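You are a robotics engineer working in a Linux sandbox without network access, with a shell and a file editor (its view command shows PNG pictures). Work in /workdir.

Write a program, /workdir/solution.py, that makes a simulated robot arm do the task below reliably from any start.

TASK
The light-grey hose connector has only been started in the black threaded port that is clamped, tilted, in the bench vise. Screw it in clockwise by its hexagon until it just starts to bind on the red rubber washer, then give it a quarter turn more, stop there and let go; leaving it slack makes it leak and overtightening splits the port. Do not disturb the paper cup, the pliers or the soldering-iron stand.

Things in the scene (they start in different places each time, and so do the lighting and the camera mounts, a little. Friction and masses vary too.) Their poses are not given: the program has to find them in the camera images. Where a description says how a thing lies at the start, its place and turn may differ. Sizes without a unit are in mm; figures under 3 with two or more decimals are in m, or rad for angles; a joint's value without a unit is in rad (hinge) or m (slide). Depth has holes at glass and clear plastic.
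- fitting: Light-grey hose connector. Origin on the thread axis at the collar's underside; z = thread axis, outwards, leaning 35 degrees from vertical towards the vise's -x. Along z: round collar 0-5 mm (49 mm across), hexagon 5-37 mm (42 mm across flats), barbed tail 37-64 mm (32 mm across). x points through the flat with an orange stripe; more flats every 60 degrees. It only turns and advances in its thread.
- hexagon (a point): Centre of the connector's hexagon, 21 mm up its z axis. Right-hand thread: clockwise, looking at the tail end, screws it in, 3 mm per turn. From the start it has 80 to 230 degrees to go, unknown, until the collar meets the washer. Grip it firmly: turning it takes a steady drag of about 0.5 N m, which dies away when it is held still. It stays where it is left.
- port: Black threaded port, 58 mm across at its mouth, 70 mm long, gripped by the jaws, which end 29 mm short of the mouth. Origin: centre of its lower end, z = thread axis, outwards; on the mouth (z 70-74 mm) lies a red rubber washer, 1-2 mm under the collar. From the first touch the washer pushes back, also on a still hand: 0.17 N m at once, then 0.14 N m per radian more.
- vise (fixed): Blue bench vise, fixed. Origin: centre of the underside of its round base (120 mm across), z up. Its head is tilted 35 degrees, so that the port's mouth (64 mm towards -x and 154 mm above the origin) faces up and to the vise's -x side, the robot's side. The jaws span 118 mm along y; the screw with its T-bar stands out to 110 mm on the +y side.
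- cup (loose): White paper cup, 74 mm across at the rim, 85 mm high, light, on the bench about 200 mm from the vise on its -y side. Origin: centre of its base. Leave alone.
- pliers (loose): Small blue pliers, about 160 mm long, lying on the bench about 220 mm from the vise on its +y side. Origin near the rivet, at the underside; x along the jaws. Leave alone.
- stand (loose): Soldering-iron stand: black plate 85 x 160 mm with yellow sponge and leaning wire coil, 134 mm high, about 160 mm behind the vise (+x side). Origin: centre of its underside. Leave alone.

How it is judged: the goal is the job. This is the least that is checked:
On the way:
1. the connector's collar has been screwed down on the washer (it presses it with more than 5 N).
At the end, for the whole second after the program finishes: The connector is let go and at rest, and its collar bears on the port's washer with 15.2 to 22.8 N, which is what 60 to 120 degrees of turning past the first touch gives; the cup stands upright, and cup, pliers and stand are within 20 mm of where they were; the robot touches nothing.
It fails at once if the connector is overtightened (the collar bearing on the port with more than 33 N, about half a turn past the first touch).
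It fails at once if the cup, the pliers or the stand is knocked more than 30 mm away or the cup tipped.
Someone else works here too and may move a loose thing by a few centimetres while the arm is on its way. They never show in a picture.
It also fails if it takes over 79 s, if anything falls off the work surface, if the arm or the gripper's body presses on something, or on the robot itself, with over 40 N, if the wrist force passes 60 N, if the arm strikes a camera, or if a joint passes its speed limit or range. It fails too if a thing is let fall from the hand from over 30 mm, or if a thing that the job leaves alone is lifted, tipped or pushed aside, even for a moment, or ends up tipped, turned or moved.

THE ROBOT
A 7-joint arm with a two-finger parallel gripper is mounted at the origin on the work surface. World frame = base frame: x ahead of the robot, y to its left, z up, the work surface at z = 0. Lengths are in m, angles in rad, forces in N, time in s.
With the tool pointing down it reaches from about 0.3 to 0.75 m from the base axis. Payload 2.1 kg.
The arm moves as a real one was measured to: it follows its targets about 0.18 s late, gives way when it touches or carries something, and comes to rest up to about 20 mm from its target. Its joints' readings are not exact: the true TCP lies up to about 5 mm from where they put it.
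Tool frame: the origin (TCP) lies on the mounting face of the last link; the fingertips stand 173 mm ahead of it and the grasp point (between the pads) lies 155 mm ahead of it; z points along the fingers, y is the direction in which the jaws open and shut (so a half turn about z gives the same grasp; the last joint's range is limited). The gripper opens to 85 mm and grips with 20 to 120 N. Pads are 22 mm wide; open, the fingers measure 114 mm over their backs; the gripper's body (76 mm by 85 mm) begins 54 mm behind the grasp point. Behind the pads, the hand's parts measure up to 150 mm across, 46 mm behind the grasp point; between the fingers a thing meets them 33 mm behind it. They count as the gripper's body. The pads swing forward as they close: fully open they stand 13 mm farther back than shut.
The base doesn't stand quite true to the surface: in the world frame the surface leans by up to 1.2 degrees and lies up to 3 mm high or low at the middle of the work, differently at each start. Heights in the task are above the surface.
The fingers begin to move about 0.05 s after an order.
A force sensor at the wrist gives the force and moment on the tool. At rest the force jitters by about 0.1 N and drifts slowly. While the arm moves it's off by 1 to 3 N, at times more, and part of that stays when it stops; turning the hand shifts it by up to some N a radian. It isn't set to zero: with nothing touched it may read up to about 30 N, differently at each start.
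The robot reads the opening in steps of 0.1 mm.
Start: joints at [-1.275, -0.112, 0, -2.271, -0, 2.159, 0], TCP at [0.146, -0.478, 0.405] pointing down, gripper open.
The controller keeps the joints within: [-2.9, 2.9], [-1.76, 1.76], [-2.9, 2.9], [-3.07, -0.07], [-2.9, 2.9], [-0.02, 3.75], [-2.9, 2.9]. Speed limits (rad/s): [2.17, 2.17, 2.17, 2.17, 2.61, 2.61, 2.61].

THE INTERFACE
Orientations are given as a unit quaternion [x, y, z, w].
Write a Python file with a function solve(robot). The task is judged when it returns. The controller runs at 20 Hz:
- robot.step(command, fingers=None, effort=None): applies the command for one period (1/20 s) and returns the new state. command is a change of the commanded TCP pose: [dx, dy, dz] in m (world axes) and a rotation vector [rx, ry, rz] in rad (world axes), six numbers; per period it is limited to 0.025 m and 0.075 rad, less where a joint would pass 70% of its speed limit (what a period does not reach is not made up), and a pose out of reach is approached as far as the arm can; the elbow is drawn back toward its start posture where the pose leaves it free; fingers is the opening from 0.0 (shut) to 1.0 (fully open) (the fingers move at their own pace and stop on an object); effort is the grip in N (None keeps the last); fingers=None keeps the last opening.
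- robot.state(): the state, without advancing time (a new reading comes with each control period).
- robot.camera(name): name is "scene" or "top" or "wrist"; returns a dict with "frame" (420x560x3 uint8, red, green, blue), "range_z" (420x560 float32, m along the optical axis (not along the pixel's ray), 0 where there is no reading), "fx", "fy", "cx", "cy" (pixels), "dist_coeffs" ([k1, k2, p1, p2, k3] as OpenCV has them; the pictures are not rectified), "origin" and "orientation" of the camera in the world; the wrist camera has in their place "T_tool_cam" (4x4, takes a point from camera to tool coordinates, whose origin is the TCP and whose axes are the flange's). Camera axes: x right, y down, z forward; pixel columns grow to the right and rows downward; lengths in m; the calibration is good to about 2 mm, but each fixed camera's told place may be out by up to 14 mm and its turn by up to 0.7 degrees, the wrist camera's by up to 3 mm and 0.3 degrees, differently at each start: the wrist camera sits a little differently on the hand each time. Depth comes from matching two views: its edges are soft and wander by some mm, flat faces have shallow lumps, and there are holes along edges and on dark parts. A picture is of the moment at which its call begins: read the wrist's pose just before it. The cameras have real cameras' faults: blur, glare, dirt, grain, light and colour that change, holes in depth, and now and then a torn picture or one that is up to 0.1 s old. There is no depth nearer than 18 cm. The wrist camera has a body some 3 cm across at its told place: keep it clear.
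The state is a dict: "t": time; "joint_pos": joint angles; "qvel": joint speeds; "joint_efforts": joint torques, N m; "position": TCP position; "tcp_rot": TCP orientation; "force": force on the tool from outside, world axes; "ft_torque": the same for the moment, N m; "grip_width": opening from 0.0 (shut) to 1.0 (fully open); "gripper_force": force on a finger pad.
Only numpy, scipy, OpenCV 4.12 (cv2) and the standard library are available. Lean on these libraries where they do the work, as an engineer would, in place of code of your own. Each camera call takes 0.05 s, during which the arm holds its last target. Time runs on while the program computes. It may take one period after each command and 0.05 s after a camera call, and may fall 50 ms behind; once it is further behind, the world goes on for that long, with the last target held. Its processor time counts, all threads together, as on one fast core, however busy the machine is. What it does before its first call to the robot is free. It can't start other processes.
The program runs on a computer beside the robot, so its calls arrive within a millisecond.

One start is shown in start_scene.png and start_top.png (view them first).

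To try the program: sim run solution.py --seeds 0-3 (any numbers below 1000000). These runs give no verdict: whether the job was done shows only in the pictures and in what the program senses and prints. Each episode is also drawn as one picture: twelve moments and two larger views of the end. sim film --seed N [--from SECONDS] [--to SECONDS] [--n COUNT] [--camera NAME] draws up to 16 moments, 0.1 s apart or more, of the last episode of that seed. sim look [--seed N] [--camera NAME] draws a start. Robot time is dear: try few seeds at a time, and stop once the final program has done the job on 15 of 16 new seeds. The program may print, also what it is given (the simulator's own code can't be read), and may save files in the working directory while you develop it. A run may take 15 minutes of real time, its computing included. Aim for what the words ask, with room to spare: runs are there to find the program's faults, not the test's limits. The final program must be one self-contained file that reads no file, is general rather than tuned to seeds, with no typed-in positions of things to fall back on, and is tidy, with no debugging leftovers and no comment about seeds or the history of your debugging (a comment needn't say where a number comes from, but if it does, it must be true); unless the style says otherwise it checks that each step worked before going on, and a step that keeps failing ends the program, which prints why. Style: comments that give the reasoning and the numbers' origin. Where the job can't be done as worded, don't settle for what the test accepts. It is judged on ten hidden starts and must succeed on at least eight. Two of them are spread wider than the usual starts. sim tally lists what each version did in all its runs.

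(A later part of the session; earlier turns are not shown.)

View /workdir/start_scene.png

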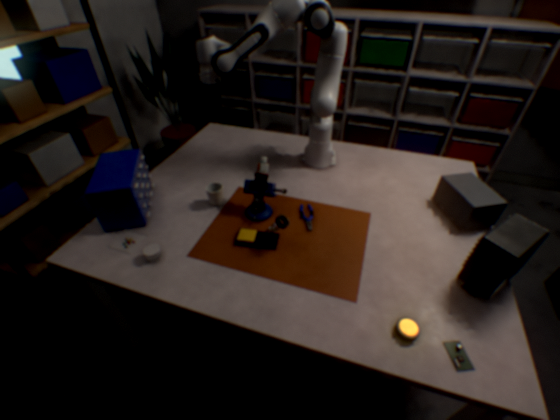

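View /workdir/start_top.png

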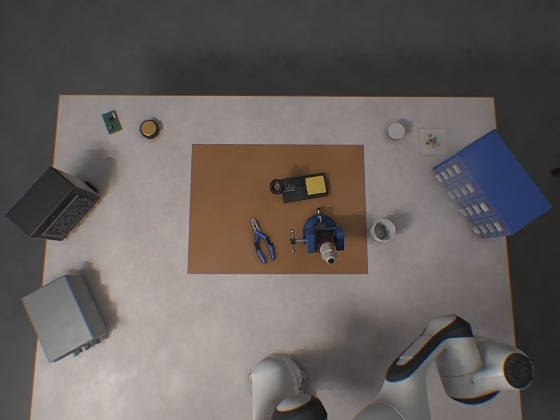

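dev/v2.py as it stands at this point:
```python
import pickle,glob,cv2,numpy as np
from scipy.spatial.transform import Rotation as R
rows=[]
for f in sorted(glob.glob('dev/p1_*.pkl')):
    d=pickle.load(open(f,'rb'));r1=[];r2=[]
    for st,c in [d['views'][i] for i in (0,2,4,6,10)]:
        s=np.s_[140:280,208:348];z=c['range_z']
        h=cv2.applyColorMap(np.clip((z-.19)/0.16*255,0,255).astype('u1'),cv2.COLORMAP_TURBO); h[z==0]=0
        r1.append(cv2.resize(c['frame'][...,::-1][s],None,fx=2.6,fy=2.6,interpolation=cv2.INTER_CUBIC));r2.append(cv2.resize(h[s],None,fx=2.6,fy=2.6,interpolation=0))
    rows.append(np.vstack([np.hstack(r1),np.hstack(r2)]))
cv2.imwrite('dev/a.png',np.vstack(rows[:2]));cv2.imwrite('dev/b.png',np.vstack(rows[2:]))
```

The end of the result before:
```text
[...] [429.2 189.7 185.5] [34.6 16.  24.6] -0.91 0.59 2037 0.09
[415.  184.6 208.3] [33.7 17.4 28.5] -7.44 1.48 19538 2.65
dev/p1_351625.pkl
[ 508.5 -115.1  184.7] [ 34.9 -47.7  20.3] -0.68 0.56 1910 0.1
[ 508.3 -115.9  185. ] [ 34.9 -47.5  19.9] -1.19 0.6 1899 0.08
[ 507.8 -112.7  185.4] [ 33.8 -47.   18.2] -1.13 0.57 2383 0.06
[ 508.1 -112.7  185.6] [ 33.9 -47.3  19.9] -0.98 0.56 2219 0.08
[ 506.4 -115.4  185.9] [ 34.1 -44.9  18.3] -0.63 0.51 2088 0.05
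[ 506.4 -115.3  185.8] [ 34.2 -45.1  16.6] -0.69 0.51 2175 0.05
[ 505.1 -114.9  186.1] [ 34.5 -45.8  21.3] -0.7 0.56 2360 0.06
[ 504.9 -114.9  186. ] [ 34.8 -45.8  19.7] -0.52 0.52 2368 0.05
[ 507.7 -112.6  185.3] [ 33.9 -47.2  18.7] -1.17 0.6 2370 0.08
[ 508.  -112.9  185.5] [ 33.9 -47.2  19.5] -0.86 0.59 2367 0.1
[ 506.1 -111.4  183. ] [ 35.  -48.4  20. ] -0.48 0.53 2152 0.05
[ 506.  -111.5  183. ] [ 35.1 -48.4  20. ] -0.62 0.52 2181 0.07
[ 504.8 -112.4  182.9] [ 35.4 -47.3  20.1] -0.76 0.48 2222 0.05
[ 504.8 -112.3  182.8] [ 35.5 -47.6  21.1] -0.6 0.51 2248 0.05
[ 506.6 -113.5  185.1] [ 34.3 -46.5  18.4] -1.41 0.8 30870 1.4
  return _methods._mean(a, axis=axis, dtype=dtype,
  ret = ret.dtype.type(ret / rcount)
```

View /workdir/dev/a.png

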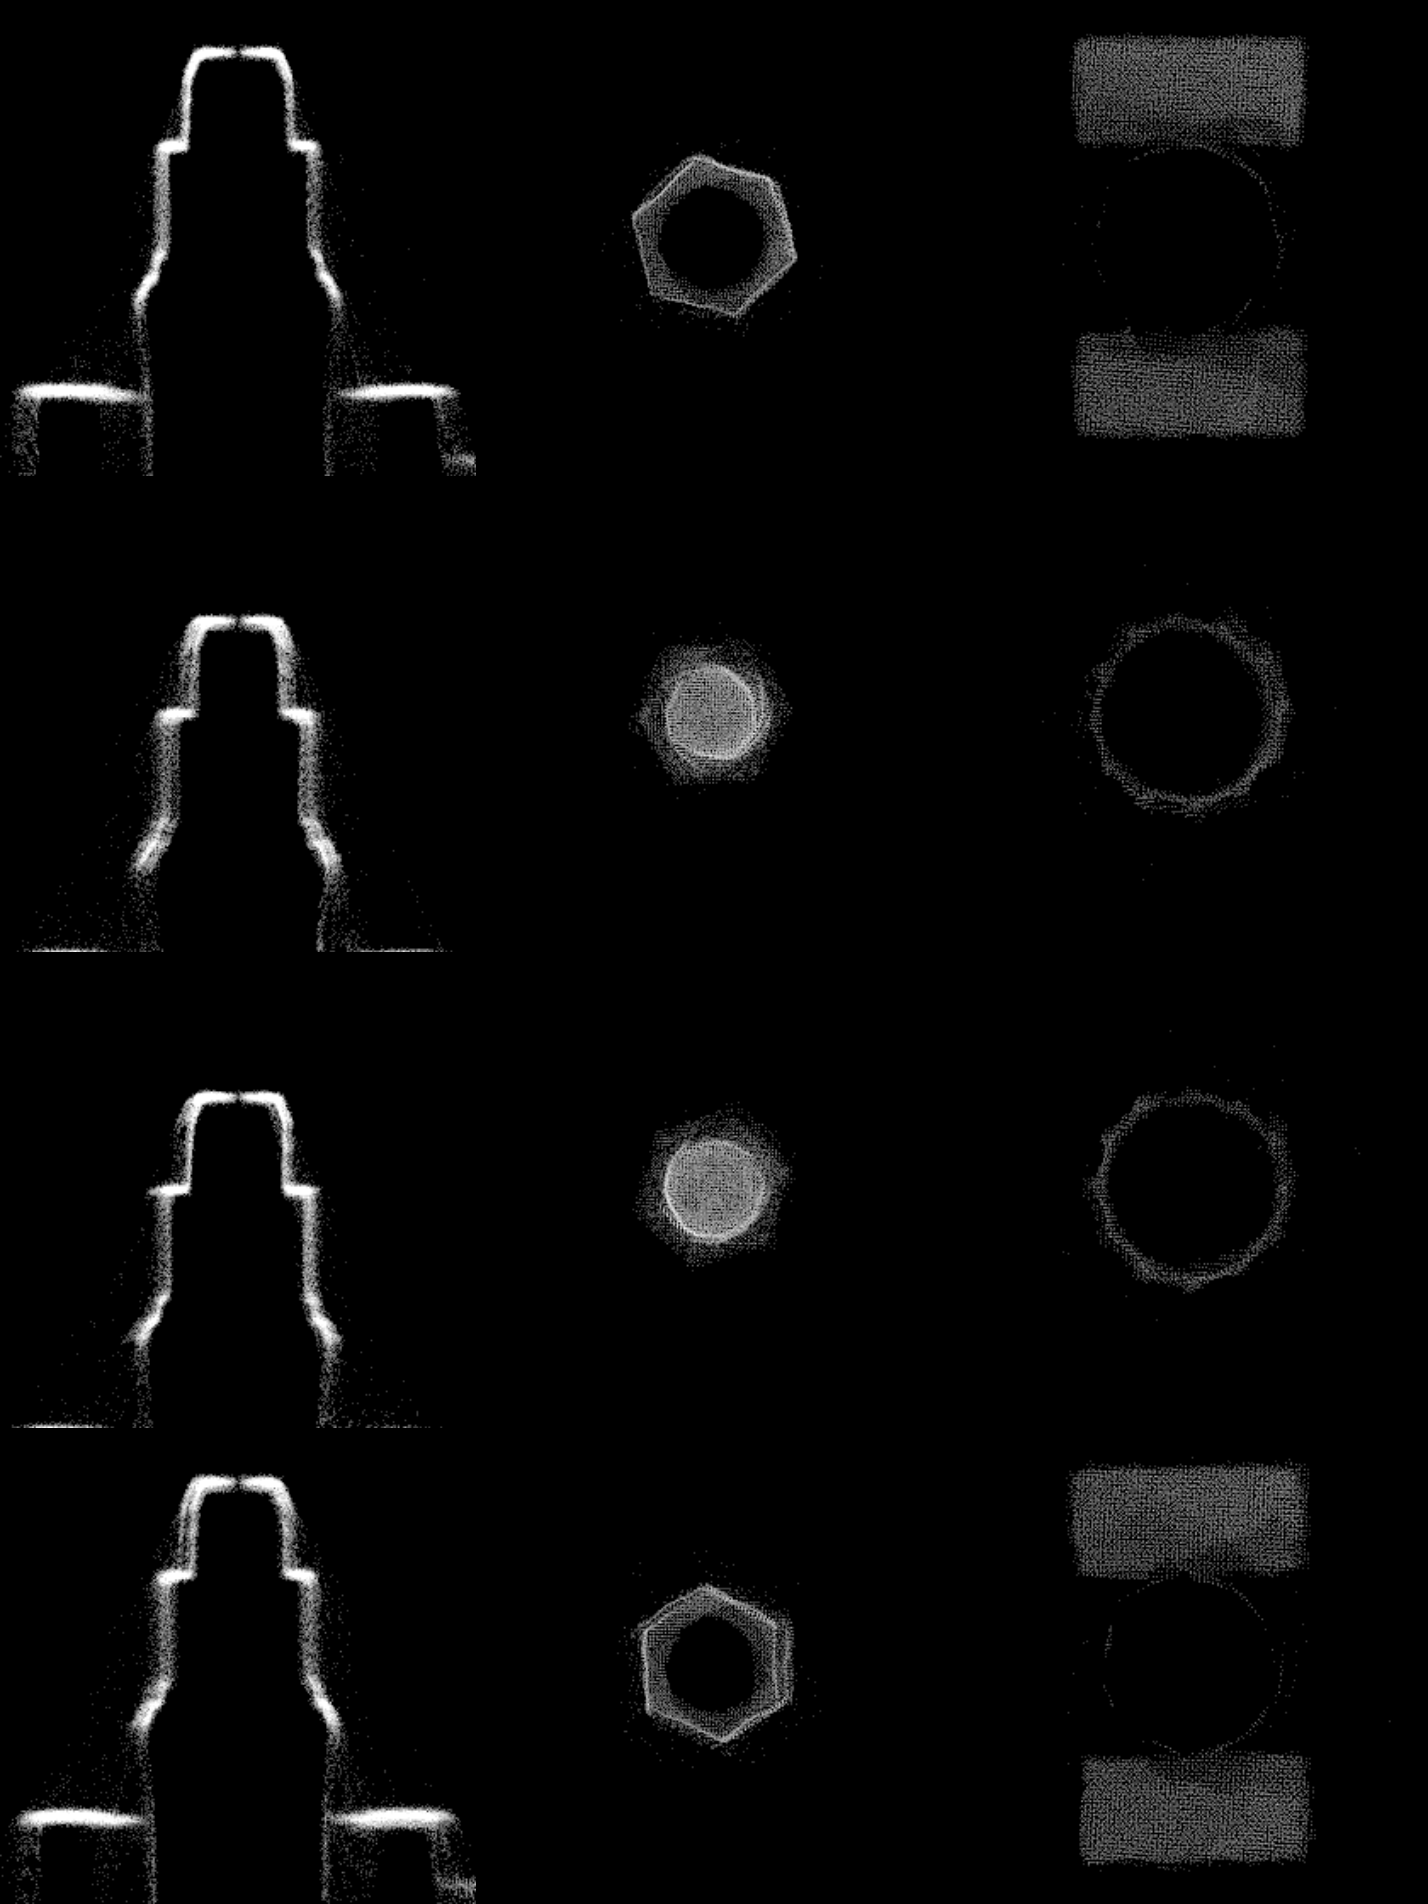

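```bash
cd /workdir; cat > dev/plot.py <<'E'
import cv2,numpy as np
COL=[(0,0,220),(0,150,0),(220,0,0),(0,0,0),(200,0,200),(0,160,220),(160,160,0)]
def plot(x,ys,title='',w=900,h=260,dots=False,ylim=None):
    im=np.full((h,w,3),255,'u1');x=np.asarray(x);ys=[np.asarray(y) for y in ys]
    lo,hi=ylim or (min(np.nanmin(y) for y in ys),max(np.nanmax(y) for y in ys));hi+=1e-9
    X=lambda v:(50+(v-x.min())/(np.ptp(x)+1e-9)*(w-60));Y=lambda v:(h-20-(v-lo)/(hi-lo)*(h-35))
    def ticks(a,b,n):
        s=10**np.floor(np.log10((b-a)/n));s*=min(k for k in(1,2,5,10) if (b-a)/(s*k)<=n);return np.arange(np.ceil(a/s),b/s)*s
    for t in ticks(lo,hi,9):cv2.line(im,(50,int(Y(t))),(w,int(Y(t))),(220,)*3);cv2.putText(im,'%.3g'%t,(2,int(Y(t))+4),0,.4,(0,0,0))
    for t in ticks(x.min(),x.max(),16):cv2.line(im,(int(X(t)),0),(int(X(t)),h-20),(220,)*3);cv2.putText(im,'%.3g'%t,(int(X(t))-8,h-5),0,.4,(0,0,0))
    for y,c in zip(ys,COL):
        p=np.c_[X(x),Y(np.nan_to_num(y))].astype('i4')
        if dots:[cv2.circle(im,tuple(map(int,q)),1,c,-1) for q in p]
        else:cv2.polylines(im,[p],False,c,1,cv2.LINE_AA)
    cv2.putText(im,title,(60,12),0,.45,(0,0,0));return im
E
cat > dev/v3.py <<'E'
import pickle,glob,cv2,numpy as np
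from plot import plot
from scipy.spatial.transform import Rotation as R
rows=[]
for f in sorted(glob.glob('dev/p1_*.pkl')):
    d=pickle.load(open(f,'rb'));g=lambda k:np.array([l[k] for l in d['log']])
    t=g('t');r=R.from_quat(g('tcp_rot'));m=t>d['views'][2][0]['t']-.3;T=r.inv().apply(g('ft_torque'));F=g('force')
    e=(g('position')-g('cp'))*1e3
    rows.append(np.hstack([plot(t[m],[T[m,2],g('joint_pos')[m,6]/20],'Tz,q7/20',w=620,h=330),plot(t[m],(F[m]-F[m][0]).T,'F',w=620,h=330),plot(t[m],e[m].T,'err',w=620,h=330)]))
    # gravity model
    Rm=r.as_matrix()[m];gv=r.inv().apply([0,0,-1])[m]
    A=np.c_[gv[:,:2],np.ones(m.sum())];w=np.linalg.lstsq(A,T[m,2],rcond=None)[0];print(w,(T[m,2]-A@w).std())
cv2.imwrite('dev/a.png',np.vstack(rows))
E
python3 dev/v3.py
```

View /workdir/dev/a.png

```text
[ 0.02025408  0.01906396 -0.04274491] 0.008226494732621926
[-0.17046381 -0.03851448 -0.03948931] 0.008930851789275681
[-0.24443363  0.13095391 -0.05451116] 0.008124498726485725
[ 0.26293218 -0.02311991 -0.02500064] 0.008939478822188925
```

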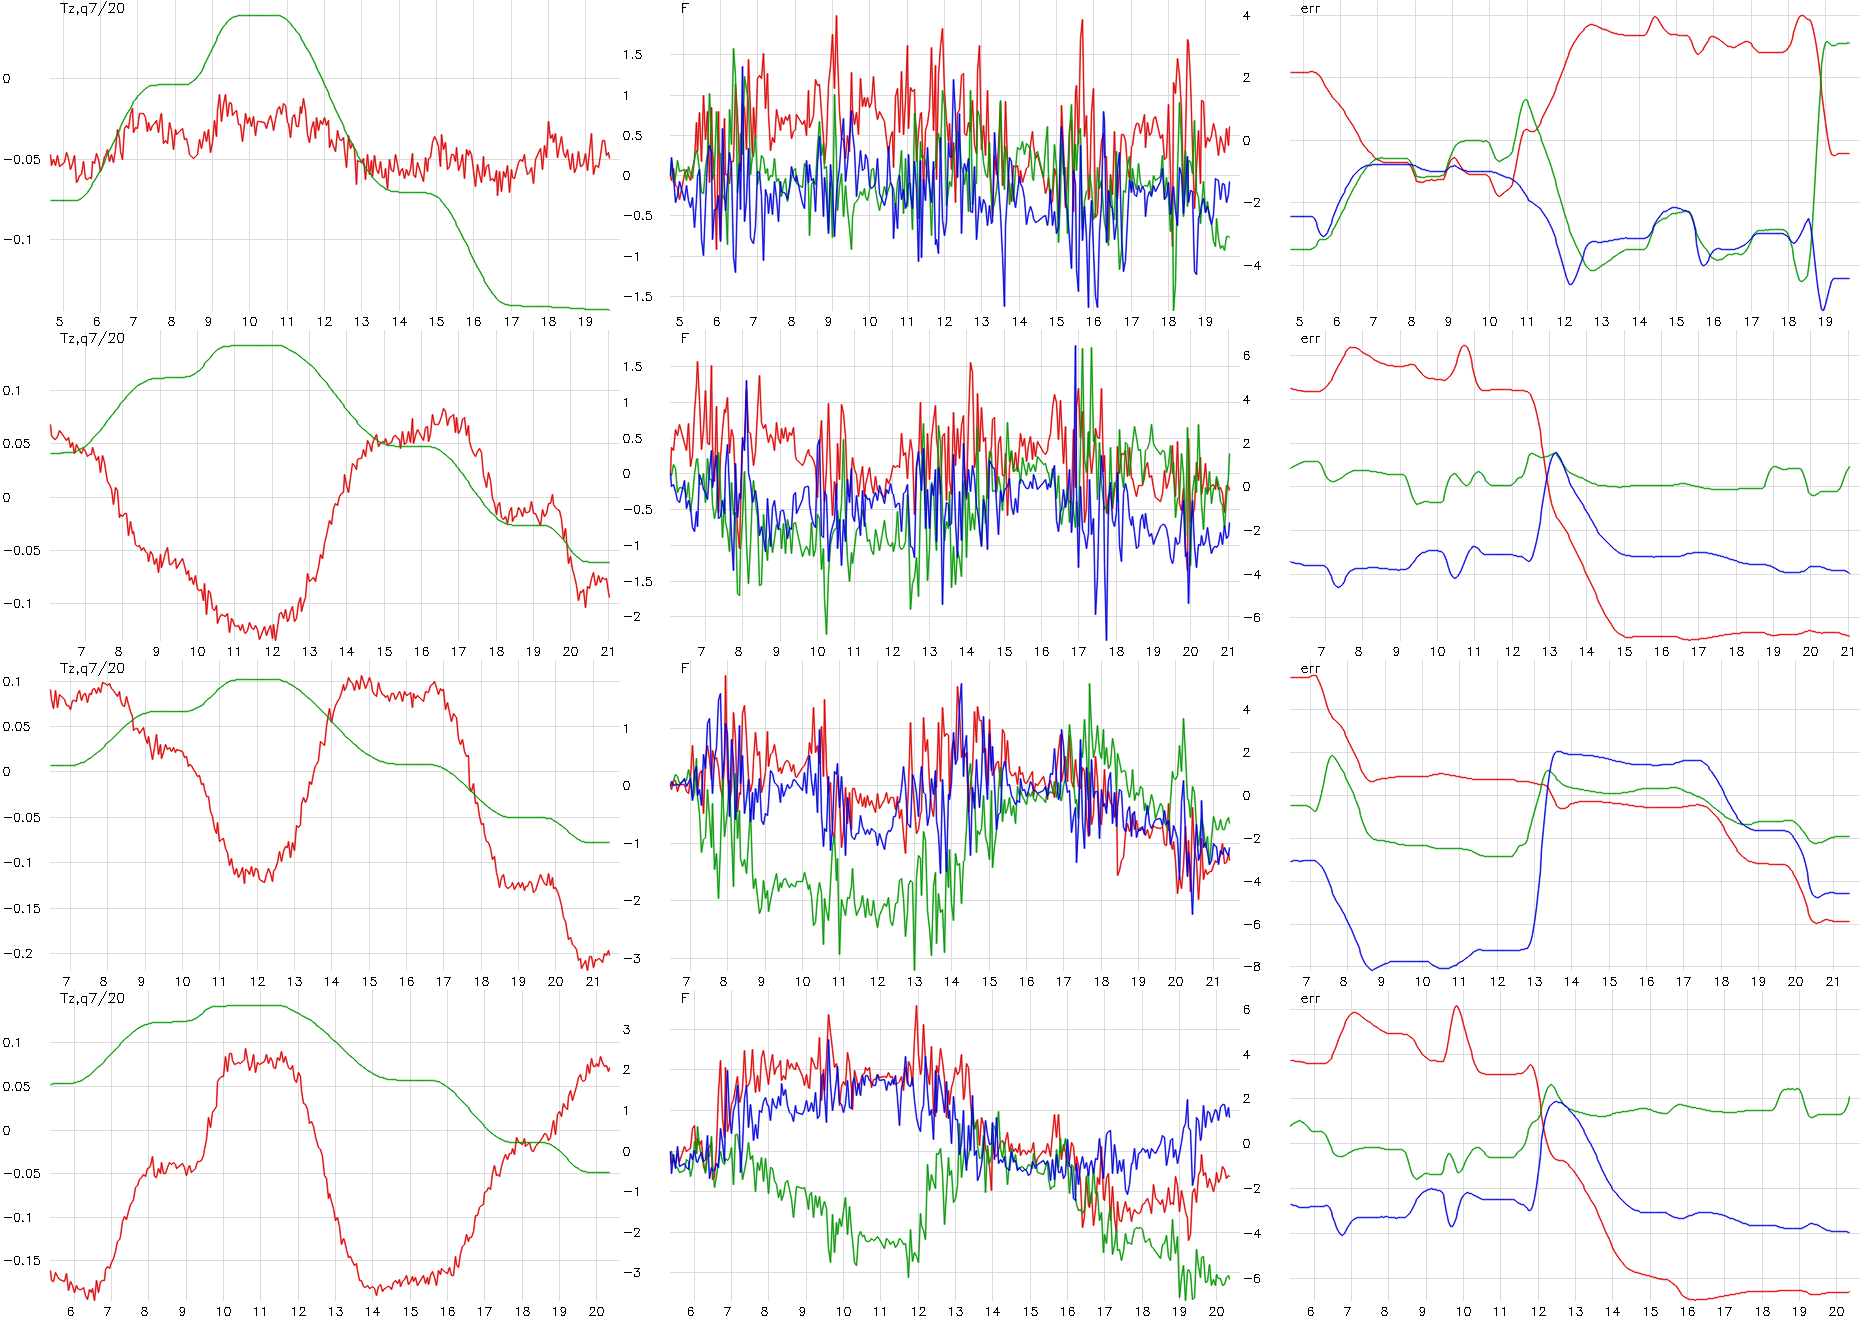

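```bash
cd /workdir; cat > solution.py <<'E'
"""Screw the hose connector down on its washer, then a quarter turn more."""
from collections import deque, namedtuple

import numpy as np
from scipy import ndimage
from scipy.optimize import least_squares
from scipy.spatial.transform import Rotation as Rot

MM = 1e-3
DEG = np.pi / 180
UP = np.array([0.0, 0.0, 1.0])

LEAN = 35 * DEG
SECTOR = 60 * DEG
HEX_FLATS = 42 * MM
TAIL_END = 64 * MM
TAIL_HEIGHT = 0.211
JAW_TOP = -34.5 * MM
PITCH = 3 * MM / (2 * np.pi)
WASHER_STEP = 0.17
WASHER_RATE = 0.14
QUARTER_TURN = 90 * DEG
LATEST_TOUCH = 230 * DEG

DT = 0.05
LAG_STEPS = 4
GRASP_AHEAD = 155 * MM
FULL_OPENING = 85 * MM

GRIP_LEVEL = 36 * MM
VIEW_LEVEL = 128 * MM
GRIP_FORCE = 100
TURN_SPEED = 20 * DEG
WRIST_START = -2.65
WRIST_END = 2.75

Fitting = namedtuple("Fitting", "origin frame")


class Failure(Exception):
    """A step did not work; the message says why."""


def unit(v):
    return v / np.linalg.norm(v)


def wrap(angle, period):
    return (angle + period / 2) % period - period / 2


def cap(v, limit):
    return v * min(1.0, limit / (np.linalg.norm(v) + 1e-12))


def about_z(angle):
    return Rot.from_rotvec(UP * angle)


def swing(a, b):
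    return Rot.align_vectors([b], [a])[0]


def leaning_frame(heading):
    return Rot.from_euler("ZY", [heading, -LEAN])


# ---------------------------------------------------------------- vision

def back_project(picture):
    depth = picture["range_z"]
    v, u = np.indices(depth.shape)
    return np.dstack([(u - picture["cx"]) / picture["fx"] * depth,
                      (v - picture["cy"]) / picture["fy"] * depth, depth])


def find_vise(picture):
    valid = picture["range_z"] > 0
    turn = Rot.from_quat(picture["orientation"]).as_matrix()
    points = back_project(picture) @ turn.T + picture["origin"]
    bench = points[valid & (np.abs(points[..., 2]) < 0.05)][::40]
    if len(bench) < 200:
        return None
    rows = np.c_[bench[:, :2], np.ones(len(bench))]
    plane = least_squares(lambda w: rows @ w - bench[:, 2], np.zeros(3), jac=lambda w: rows,
                          loss="cauchy", f_scale=5 * MM).x
    height = np.where(valid, points[..., 2] - points[..., :2] @ plane[:2] - plane[2], 0)
    tall = height > 0.09
    labels, count = ndimage.label(ndimage.binary_closing(tall, iterations=2))
    best = None
    for label in range(1, count + 1):
        blob = tall & (labels == label)
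        if blob.sum() < 200:
            continue
        p, h = points[blob], height[blob]
        top = np.percentile(h, 98)
        tail = h > top - 15 * MM
        if abs(top - TAIL_HEIGHT) > 0.025 or tail.mean() > 0.3:
            continue
        tip = np.median(p[tail], axis=0)
        near = np.linalg.norm(p[:, :2] - tip[:2], axis=1) < 0.11
        if near.mean() < 0.6:
            continue
        back = p[near & ~tail].mean(axis=0) - tip
        score = abs(top - TAIL_HEIGHT) + abs(np.median(h) - 0.138)
        if best is None or score < best[0]:
            frame = leaning_frame(np.arctan2(back[1], back[0]))
            best = score, Fitting(tip - frame.apply(UP * TAIL_END), frame)
    return best and best[1]


def prism_distance(side, z, low, high):
    end = np.maximum(low - z, z - high)
    return np.minimum(np.maximum(side, end), 0) + np.hypot(np.maximum(side, 0), np.maximum(end, 0))


def model_distance(p, phase):
    x, y, z = p.T / MM
    r = np.hypot(x, y)
    to_flat = r * np.cos(wrap(np.arctan2(y, x) - phase, SECTOR))
    return np.min([prism_distance(r - 15, z, 0, 64),
                   prism_distance(to_flat - 21, z, 0, 37),
                   prism_distance(r - 24.5, z, -5, 5),
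                   prism_distance(r - 29, z, -40, -1.5),
                   np.where(r > 31, z - JAW_TOP / MM, np.inf)], axis=0)


def fit_fitting(points, guess):
    axis = guess.frame.apply(UP)
    frame = leaning_frame(np.arctan2(-axis[1], -axis[0]))
    frame = swing(frame.apply(UP), axis) * frame
    local = frame.inv().apply(points - guess.origin)
    column = (np.hypot(local[:, 0], local[:, 1]) < 0.05) & (np.abs(local[:, 2] - 0.04) < 0.06)
    if column.sum() < 500:
        return None
    p = local[column]
    end_face = p[np.abs(p[:, 2] - np.percentile(p[:, 2], 93)) < 5 * MM]
    origin = guess.origin + frame.apply(np.median(end_face, axis=0) - UP * TAIL_END)
    points = points[np.linalg.norm(points - origin, axis=1) < 0.1]

    for jaw_band in (15 * MM, 6 * MM):
        local = frame.inv().apply(points - origin)
        x, y, z = local.T
        on_fitting = (np.hypot(x, y) < 36 * MM) & (z > -15 * MM) & (z < 80 * MM)
        on_jaws = (np.abs(x) < 22 * MM) & (np.abs(np.abs(y) - 45 * MM) < 8 * MM) & (np.abs(z - JAW_TOP) < jaw_band)
        if on_fitting.sum() < 500 or on_jaws.sum() < 50:
            return None
        p = local[on_fitting | on_jaws]

        def residual(v):
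            return model_distance(Rot.from_rotvec([v[3], v[4], 0]).inv().apply(p - v[:3]), v[5])

        phase = min(np.arange(0, SECTOR, 5 * DEG), key=lambda a: np.log1p(model_distance(p, a) ** 2).sum())
        fit = least_squares(residual, [0, 0, 0, 0, 0, phase], loss="cauchy",
                            x_scale=[MM, MM, MM, DEG, DEG, 3 * DEG], ftol=1e-4, max_nfev=30)
        origin = origin + frame.apply(fit.x[:3])
        frame = frame * Rot.from_rotvec([fit.x[3], fit.x[4], 0])
    lean = np.arccos(frame.apply(UP)[2])
    if np.median(np.abs(fit.fun)) > 1.0 or abs(lean - LEAN) > 5 * DEG:
        return None
    return Fitting(origin, frame * about_z(fit.x[5]))


def average(fits):
    first = fits[0].frame
    frames = []
    for fit in fits:
        x, y, _ = (first.inv() * fit.frame).apply([1, 0, 0])
        angle = np.arctan2(y, x)
        frames.append(fit.frame * about_z(wrap(angle, SECTOR) - angle))
    return Fitting(np.mean([f.origin for f in fits], axis=0), Rot.concatenate(frames).mean())


# ---------------------------------------------------------------- arm

class Arm:
    def __init__(self, robot):
        self.robot = robot
        self.samples = []
        self.bias = None
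        self.read(robot.state())
        self.anchor()

    def read(self, state):
        self.state = state
        self.rot = Rot.from_quat(state["tcp_rot"])
        self.point = state["position"] + self.rot.apply(UP * GRASP_AHEAD)
        self.wrist = state["joint_pos"][6]
        self.opening = state["grip_width"] * FULL_OPENING
        self.raw = self.rot.inv().apply([state["force"], state["ft_torque"]]).ravel()
        self.terms = np.r_[1, self.rot.inv().apply(UP)[:2]]

    def anchor(self):
        self.path = deque([(self.point, self.rot)] * LAG_STEPS, maxlen=LAG_STEPS)

    def send(self, shift, turn, **grip):
        tcp_shift = shift - np.cross(turn, self.rot.apply(UP * GRASP_AHEAD))
        self.read(self.robot.step(np.r_[tcp_shift, turn], **grip))

    def load(self):
        force, moment = self.rot.apply((self.raw - self.terms @ self.bias).reshape(2, 3))
        return force, moment - np.cross(self.rot.apply(UP * GRASP_AHEAD), force)

    def track(self, point, rot):
        (due_point, due_rot), (last_point, last_rot) = self.path[0], self.path[-1]
        shift = point - last_point + 0.12 * cap(due_point - self.point, 15 * MM)
        turn = (rot * last_rot.inv()).as_rotvec() + 0.12 * cap((due_rot * self.rot.inv()).as_rotvec(), 3 * DEG)
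        self.path.append((point, rot))
        self.send(shift, turn)
        self.samples.append((self.terms, self.raw))
        if self.bias is not None and np.linalg.norm(self.load()[0]) > 20:
            raise Failure("the hand ran into something")

    def move(self, point, rot, roll=0.0, speed=0.3, tolerance=3 * MM, patience=1.0):
        start_point, start_rot = self.path[-1]
        turn = (rot * start_rot.inv()).as_rotvec()
        seconds = max(np.linalg.norm(point - start_point) / speed, (np.linalg.norm(turn) + abs(roll)) / 1.25)
        steps = int(seconds * np.pi / 2 / DT) + 4
        for f in (1 - np.cos(np.linspace(0, np.pi, steps + 1)[1:])) / 2:
            self.track(start_point + f * (point - start_point),
                       Rot.from_rotvec(f * turn) * start_rot * about_z(f * roll))
        rot = rot * about_z(roll)
        for step in range(LAG_STEPS + int(patience / DT)):
            self.track(point, rot)
            if (step >= LAG_STEPS and np.linalg.norm(point - self.point) < tolerance
                    and (rot * self.rot.inv()).magnitude() < tolerance / GRASP_AHEAD * 2):
                break
        return np.linalg.norm(point - self.point)

    def wait(self, seconds, **grip):
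        for _ in range(round(seconds / DT)):
            self.send(np.zeros(3), np.zeros(3), **grip)

    def calibrate(self):
        terms, raw = map(np.array, zip(*self.samples))
        self.bias = np.linalg.lstsq(terms, raw, rcond=None)[0]

    def tare(self):
        errors = []
        for _ in range(6):
            self.wait(DT)
            errors.append(self.raw - self.terms @ self.bias)
        self.bias[0] += np.mean(errors, axis=0)

    def comply(self, axis, roll, **grip):
        force, moment = self.load()
        if np.linalg.norm(force) > 40:
            raise Failure("the connector pushes the hand aside with over 40 N")
        across = moment - axis * (moment @ axis)
        tilt = 0.04 * np.cross(self.rot.apply(UP), -axis) + DT * 0.03 * across
        self.send(DT * 1.0 * MM * force - axis * PITCH * roll, tilt - axis * roll, **grip)


# ---------------------------------------------------------------- job

def facing(fitting, rot):
    return swing(rot.apply(UP), -fitting.frame.apply(UP)) * rot


def on_axis(fitting, level):
    return fitting.origin + fitting.frame.apply(UP * level)


def hand_angle(fitting, rot):
    x, y, _ = (fitting.frame.inv() * rot).apply([0, 1, 0])
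    return -np.arctan2(y, x)


def look(arm, guess):
    arm.wait(0.15)
    fits = []
    for _ in range(5):
        state = arm.robot.state()
        picture = arm.robot.camera("wrist")
        mount = picture["T_tool_cam"]
        depth = picture["range_z"]
        in_tool = back_project(picture)[(depth > 0) & (depth < 0.42)] @ mount[:3, :3].T + mount[:3, 3]
        fit = fit_fitting(Rot.from_quat(state["tcp_rot"]).apply(in_tool) + state["position"], guess)
        if fit:
            fits.append(fit)
        if len(fits) == 2:
            return average(fits)
    return None


def locate(arm):
    for _ in range(5):
        guess = find_vise(arm.robot.camera("top"))
        if guess:
            break
    else:
        raise Failure("the top camera does not show the vise")
    point = on_axis(guess, VIEW_LEVEL)
    bearing = np.arctan2(point[1], point[0]) - np.arctan2(arm.point[1], arm.point[0])
    down = about_z(bearing) * arm.rot
    arm.move((arm.point + point) / 2 * [1.1, 1.1, 0] + UP * 0.32, about_z(bearing / 2) * arm.rot, patience=0)
    arm.move(point, facing(guess, down))
    guess = look(arm, guess)
    if not guess:
        raise Failure("the wrist camera does not show the connector")
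    fits = [guess]
    arm.samples.clear()
    for wrist in (2.0, -2.0):
        arm.move(on_axis(guess, VIEW_LEVEL), facing(guess, arm.rot), roll=wrist - arm.wrist)
        fits.append(look(arm, guess))
    arm.calibrate()
    fits = [f for f in fits if f]
    for f in fits:
        print("fit", (on_axis(f, .03) / MM).round(1), f.frame.apply(UP).round(3), round(wrap(hand_angle(f, arm.rot), SECTOR) / DEG, 1))
    return average(fits)


def grip(arm, fitting, turned, level, wrist):
    roll = wrist - arm.wrist
    roll += (turned - hand_angle(fitting, arm.rot) - roll) % SECTOR
    rot = facing(fitting, arm.rot)
    arm.move(on_axis(fitting, level), rot, roll=roll, patience=0)
    rot = rot * about_z(roll)
    miss = arm.move(on_axis(fitting, GRIP_LEVEL - PITCH * turned), rot, speed=0.08, tolerance=0.8 * MM, patience=2.5)
    arm.tare()
    axis = fitting.frame.apply(UP)
    for _ in range(24):
        arm.comply(axis, 0, fingers=0.0, effort=GRIP_FORCE)
    print("grip", arm.state["t"], miss / MM, arm.opening / MM, arm.state["joint_pos"].round(2), arm.state["gripper_force"])
    if abs(arm.opening - HEX_FLATS) > 3 * MM:
        raise Failure("the fingers did not close on the flats")


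def find_touch(angles, torques):
    angles, torques = np.array(angles), np.array(torques)
    if len(angles) < 30:
        return None
    touches = np.arange(40 * DEG, angles[-1] - 8 * DEG, DEG)
    if not len(touches):
        return None
    past = angles - touches[:, None]
    cost = np.var(torques - (past > 0) * (WASHER_STEP + WASHER_RATE * past), axis=1)
    best = cost.argmin()
    return touches[best] if cost[best] < 0.5 * np.var(torques) else None


def release(arm, fitting, level):
    axis = fitting.frame.apply(UP)
    for _ in range(16):
        arm.comply(axis, 0, fingers=1.0)
    arm.anchor()
    arm.move(on_axis(fitting, level), facing(fitting, arm.rot), speed=0.12, patience=0)


def job(arm):
    fitting = locate(arm)
    arm.fitting = fitting
    axis = fitting.frame.apply(UP)
    angles, torques = [], []
    turned, touch = 0.0, None
    level, wrist = 80 * MM, WRIST_START
    for _ in range(3):
        grip(arm, fitting, turned, level, wrist)
        turned += wrap(hand_angle(fitting, arm.rot) - turned, SECTOR)
        start, speed = turned, 0.0
        while arm.wrist < WRIST_END:
            if touch is not None and turned + 0.2 * speed > touch + QUARTER_TURN:
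                break
            if touch is None and turned > LATEST_TOUCH + 40 * DEG:
                raise Failure("no washer felt")
            speed = min(TURN_SPEED, speed + 0.1 * TURN_SPEED)
            arm.comply(axis, speed * DT)
            turned += wrap(hand_angle(fitting, arm.rot) - turned, SECTOR)
            if turned > start + 12 * DEG:
                angles.append(turned)
                torques.append(arm.load()[1] @ axis)
                touch = find_touch(angles, torques)
        for i in range(60):
            arm.comply(axis, 0)
        turned += wrap(hand_angle(fitting, arm.rot) - turned, SECTOR)
        print("stroke", arm.state["t"], turned / DEG, touch and touch / DEG, arm.load()[1] @ axis)
        if touch is not None and turned > touch + QUARTER_TURN - 5 * DEG:
            break
        release(arm, fitting, 55 * MM)
        level, wrist = 55 * MM, 0.0
    release(arm, fitting, VIEW_LEVEL)
    for i in range(2):
        arm.wait(1.0)
        seen = look(arm, fitting)
        print("seen", wrap(hand_angle(fitting, seen.frame) + np.pi / 2 - turned, SECTOR) / DEG)


def solve(robot):
    try:
        job(Arm(robot))
    except Failure as why:
        print("Stopped:", why)
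E
cat > dev/mk.sh <<'E'
# development copy of the solution that also logs states and pictures
cat /workdir/solution.py > /workdir/dev/logged.py
cat >> /workdir/dev/logged.py <<'F'

import pickle
_solve=solve
_read=Arm.read
LOG=[];PICS=[];ARM=[]
def read(self,s):
    _read(self,s);ARM[:]=[self]
    LOG.append(dict(s,load=np.r_[self.load()] if getattr(self,'bias',None) is not None else np.zeros(6),point=self.point))
Arm.read=read
_av=average
FITS=[]
def average(f):
    r=_av(f);FITS.append((len(f),r.origin,r.frame.as_quat()));return r
class W:
    def __init__(s,r):s.r=r;s.step=r.step;s.state=r.state
    def camera(s,n):
        st=s.r.state();c=s.r.camera(n);PICS.append((n,st,c));return c
def solve(robot):
    try:_solve(W(robot))
    finally:
        name='/workdir/dev/log_%d.pkl'%int(abs(PICS[0][2]['origin'][0])*1e6);print(name)
        pickle.dump(dict(log=LOG,pics=PICS,fits=FITS),open(name,'wb'))
F
E
sh dev/mk.sh; sim run dev/logged.py --seeds 0-1
```

```text
seed 0: ran (38.7 s)
  peaks (forces smoothed over 0.04 s; joint_speed as a share of its limit): {'wrist_N': 15.77, 'joint_speed': 0.43}
  printed:
    fit [ 508.  -111.8  185.3] [-0.387  0.42   0.821] -21.0
    fit [ 507.2 -115.   186.4] [-0.391  0.402  0.828] -20.6
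    fit [ 504.  -113.1  183.1] [-0.395  0.412  0.821] -19.4
    grip 19.15 0.7826093673052203 39.46229508196721 [-0.28 -0.13  0.09 -2.59 -1.13  2.78 -2.  ] 106.1149316423689
    stroke 32.5 200.13761915071788 110.0000000000001 0.8607430383913823
    seen -1.6084817976134158
    seen -1.6949061778383232
    /workdir/dev/log_351625.pkl
seed 1: ran (43.55 s)
  peaks (forces smoothed over 0.04 s; joint_speed as a share of its limit): {'wrist_N': 27.84, 'joint_speed': 0.38}
  printed:
    fit [430.9 188.3 187. ] [-0.546 -0.156  0.823] 17.4
    fit [427.9 188.  185.9] [-0.529 -0.15   0.835] 17.2
    fit [430.3 190.4 187. ] [-0.541 -0.163  0.825] 17.9
    grip 20.2 0.6470135394933714 39.46229508196721 [ 0.07 -0.3   0.36 -2.93 -0.13  3.24 -1.49] 110.99153280258179
    stroke 37.35 276.2604397609701 185.0000000000002 0.8799838096071624
    seen 0.1711754169784647
    seen 0.3200756796428351
    /workdir/dev/log_348549.pkl
seed 0 drawn, picture: /workdir/pics/film_10_0.png
seed 1 drawn, picture: /workdir/pics/film_10_1.png
2 run
```

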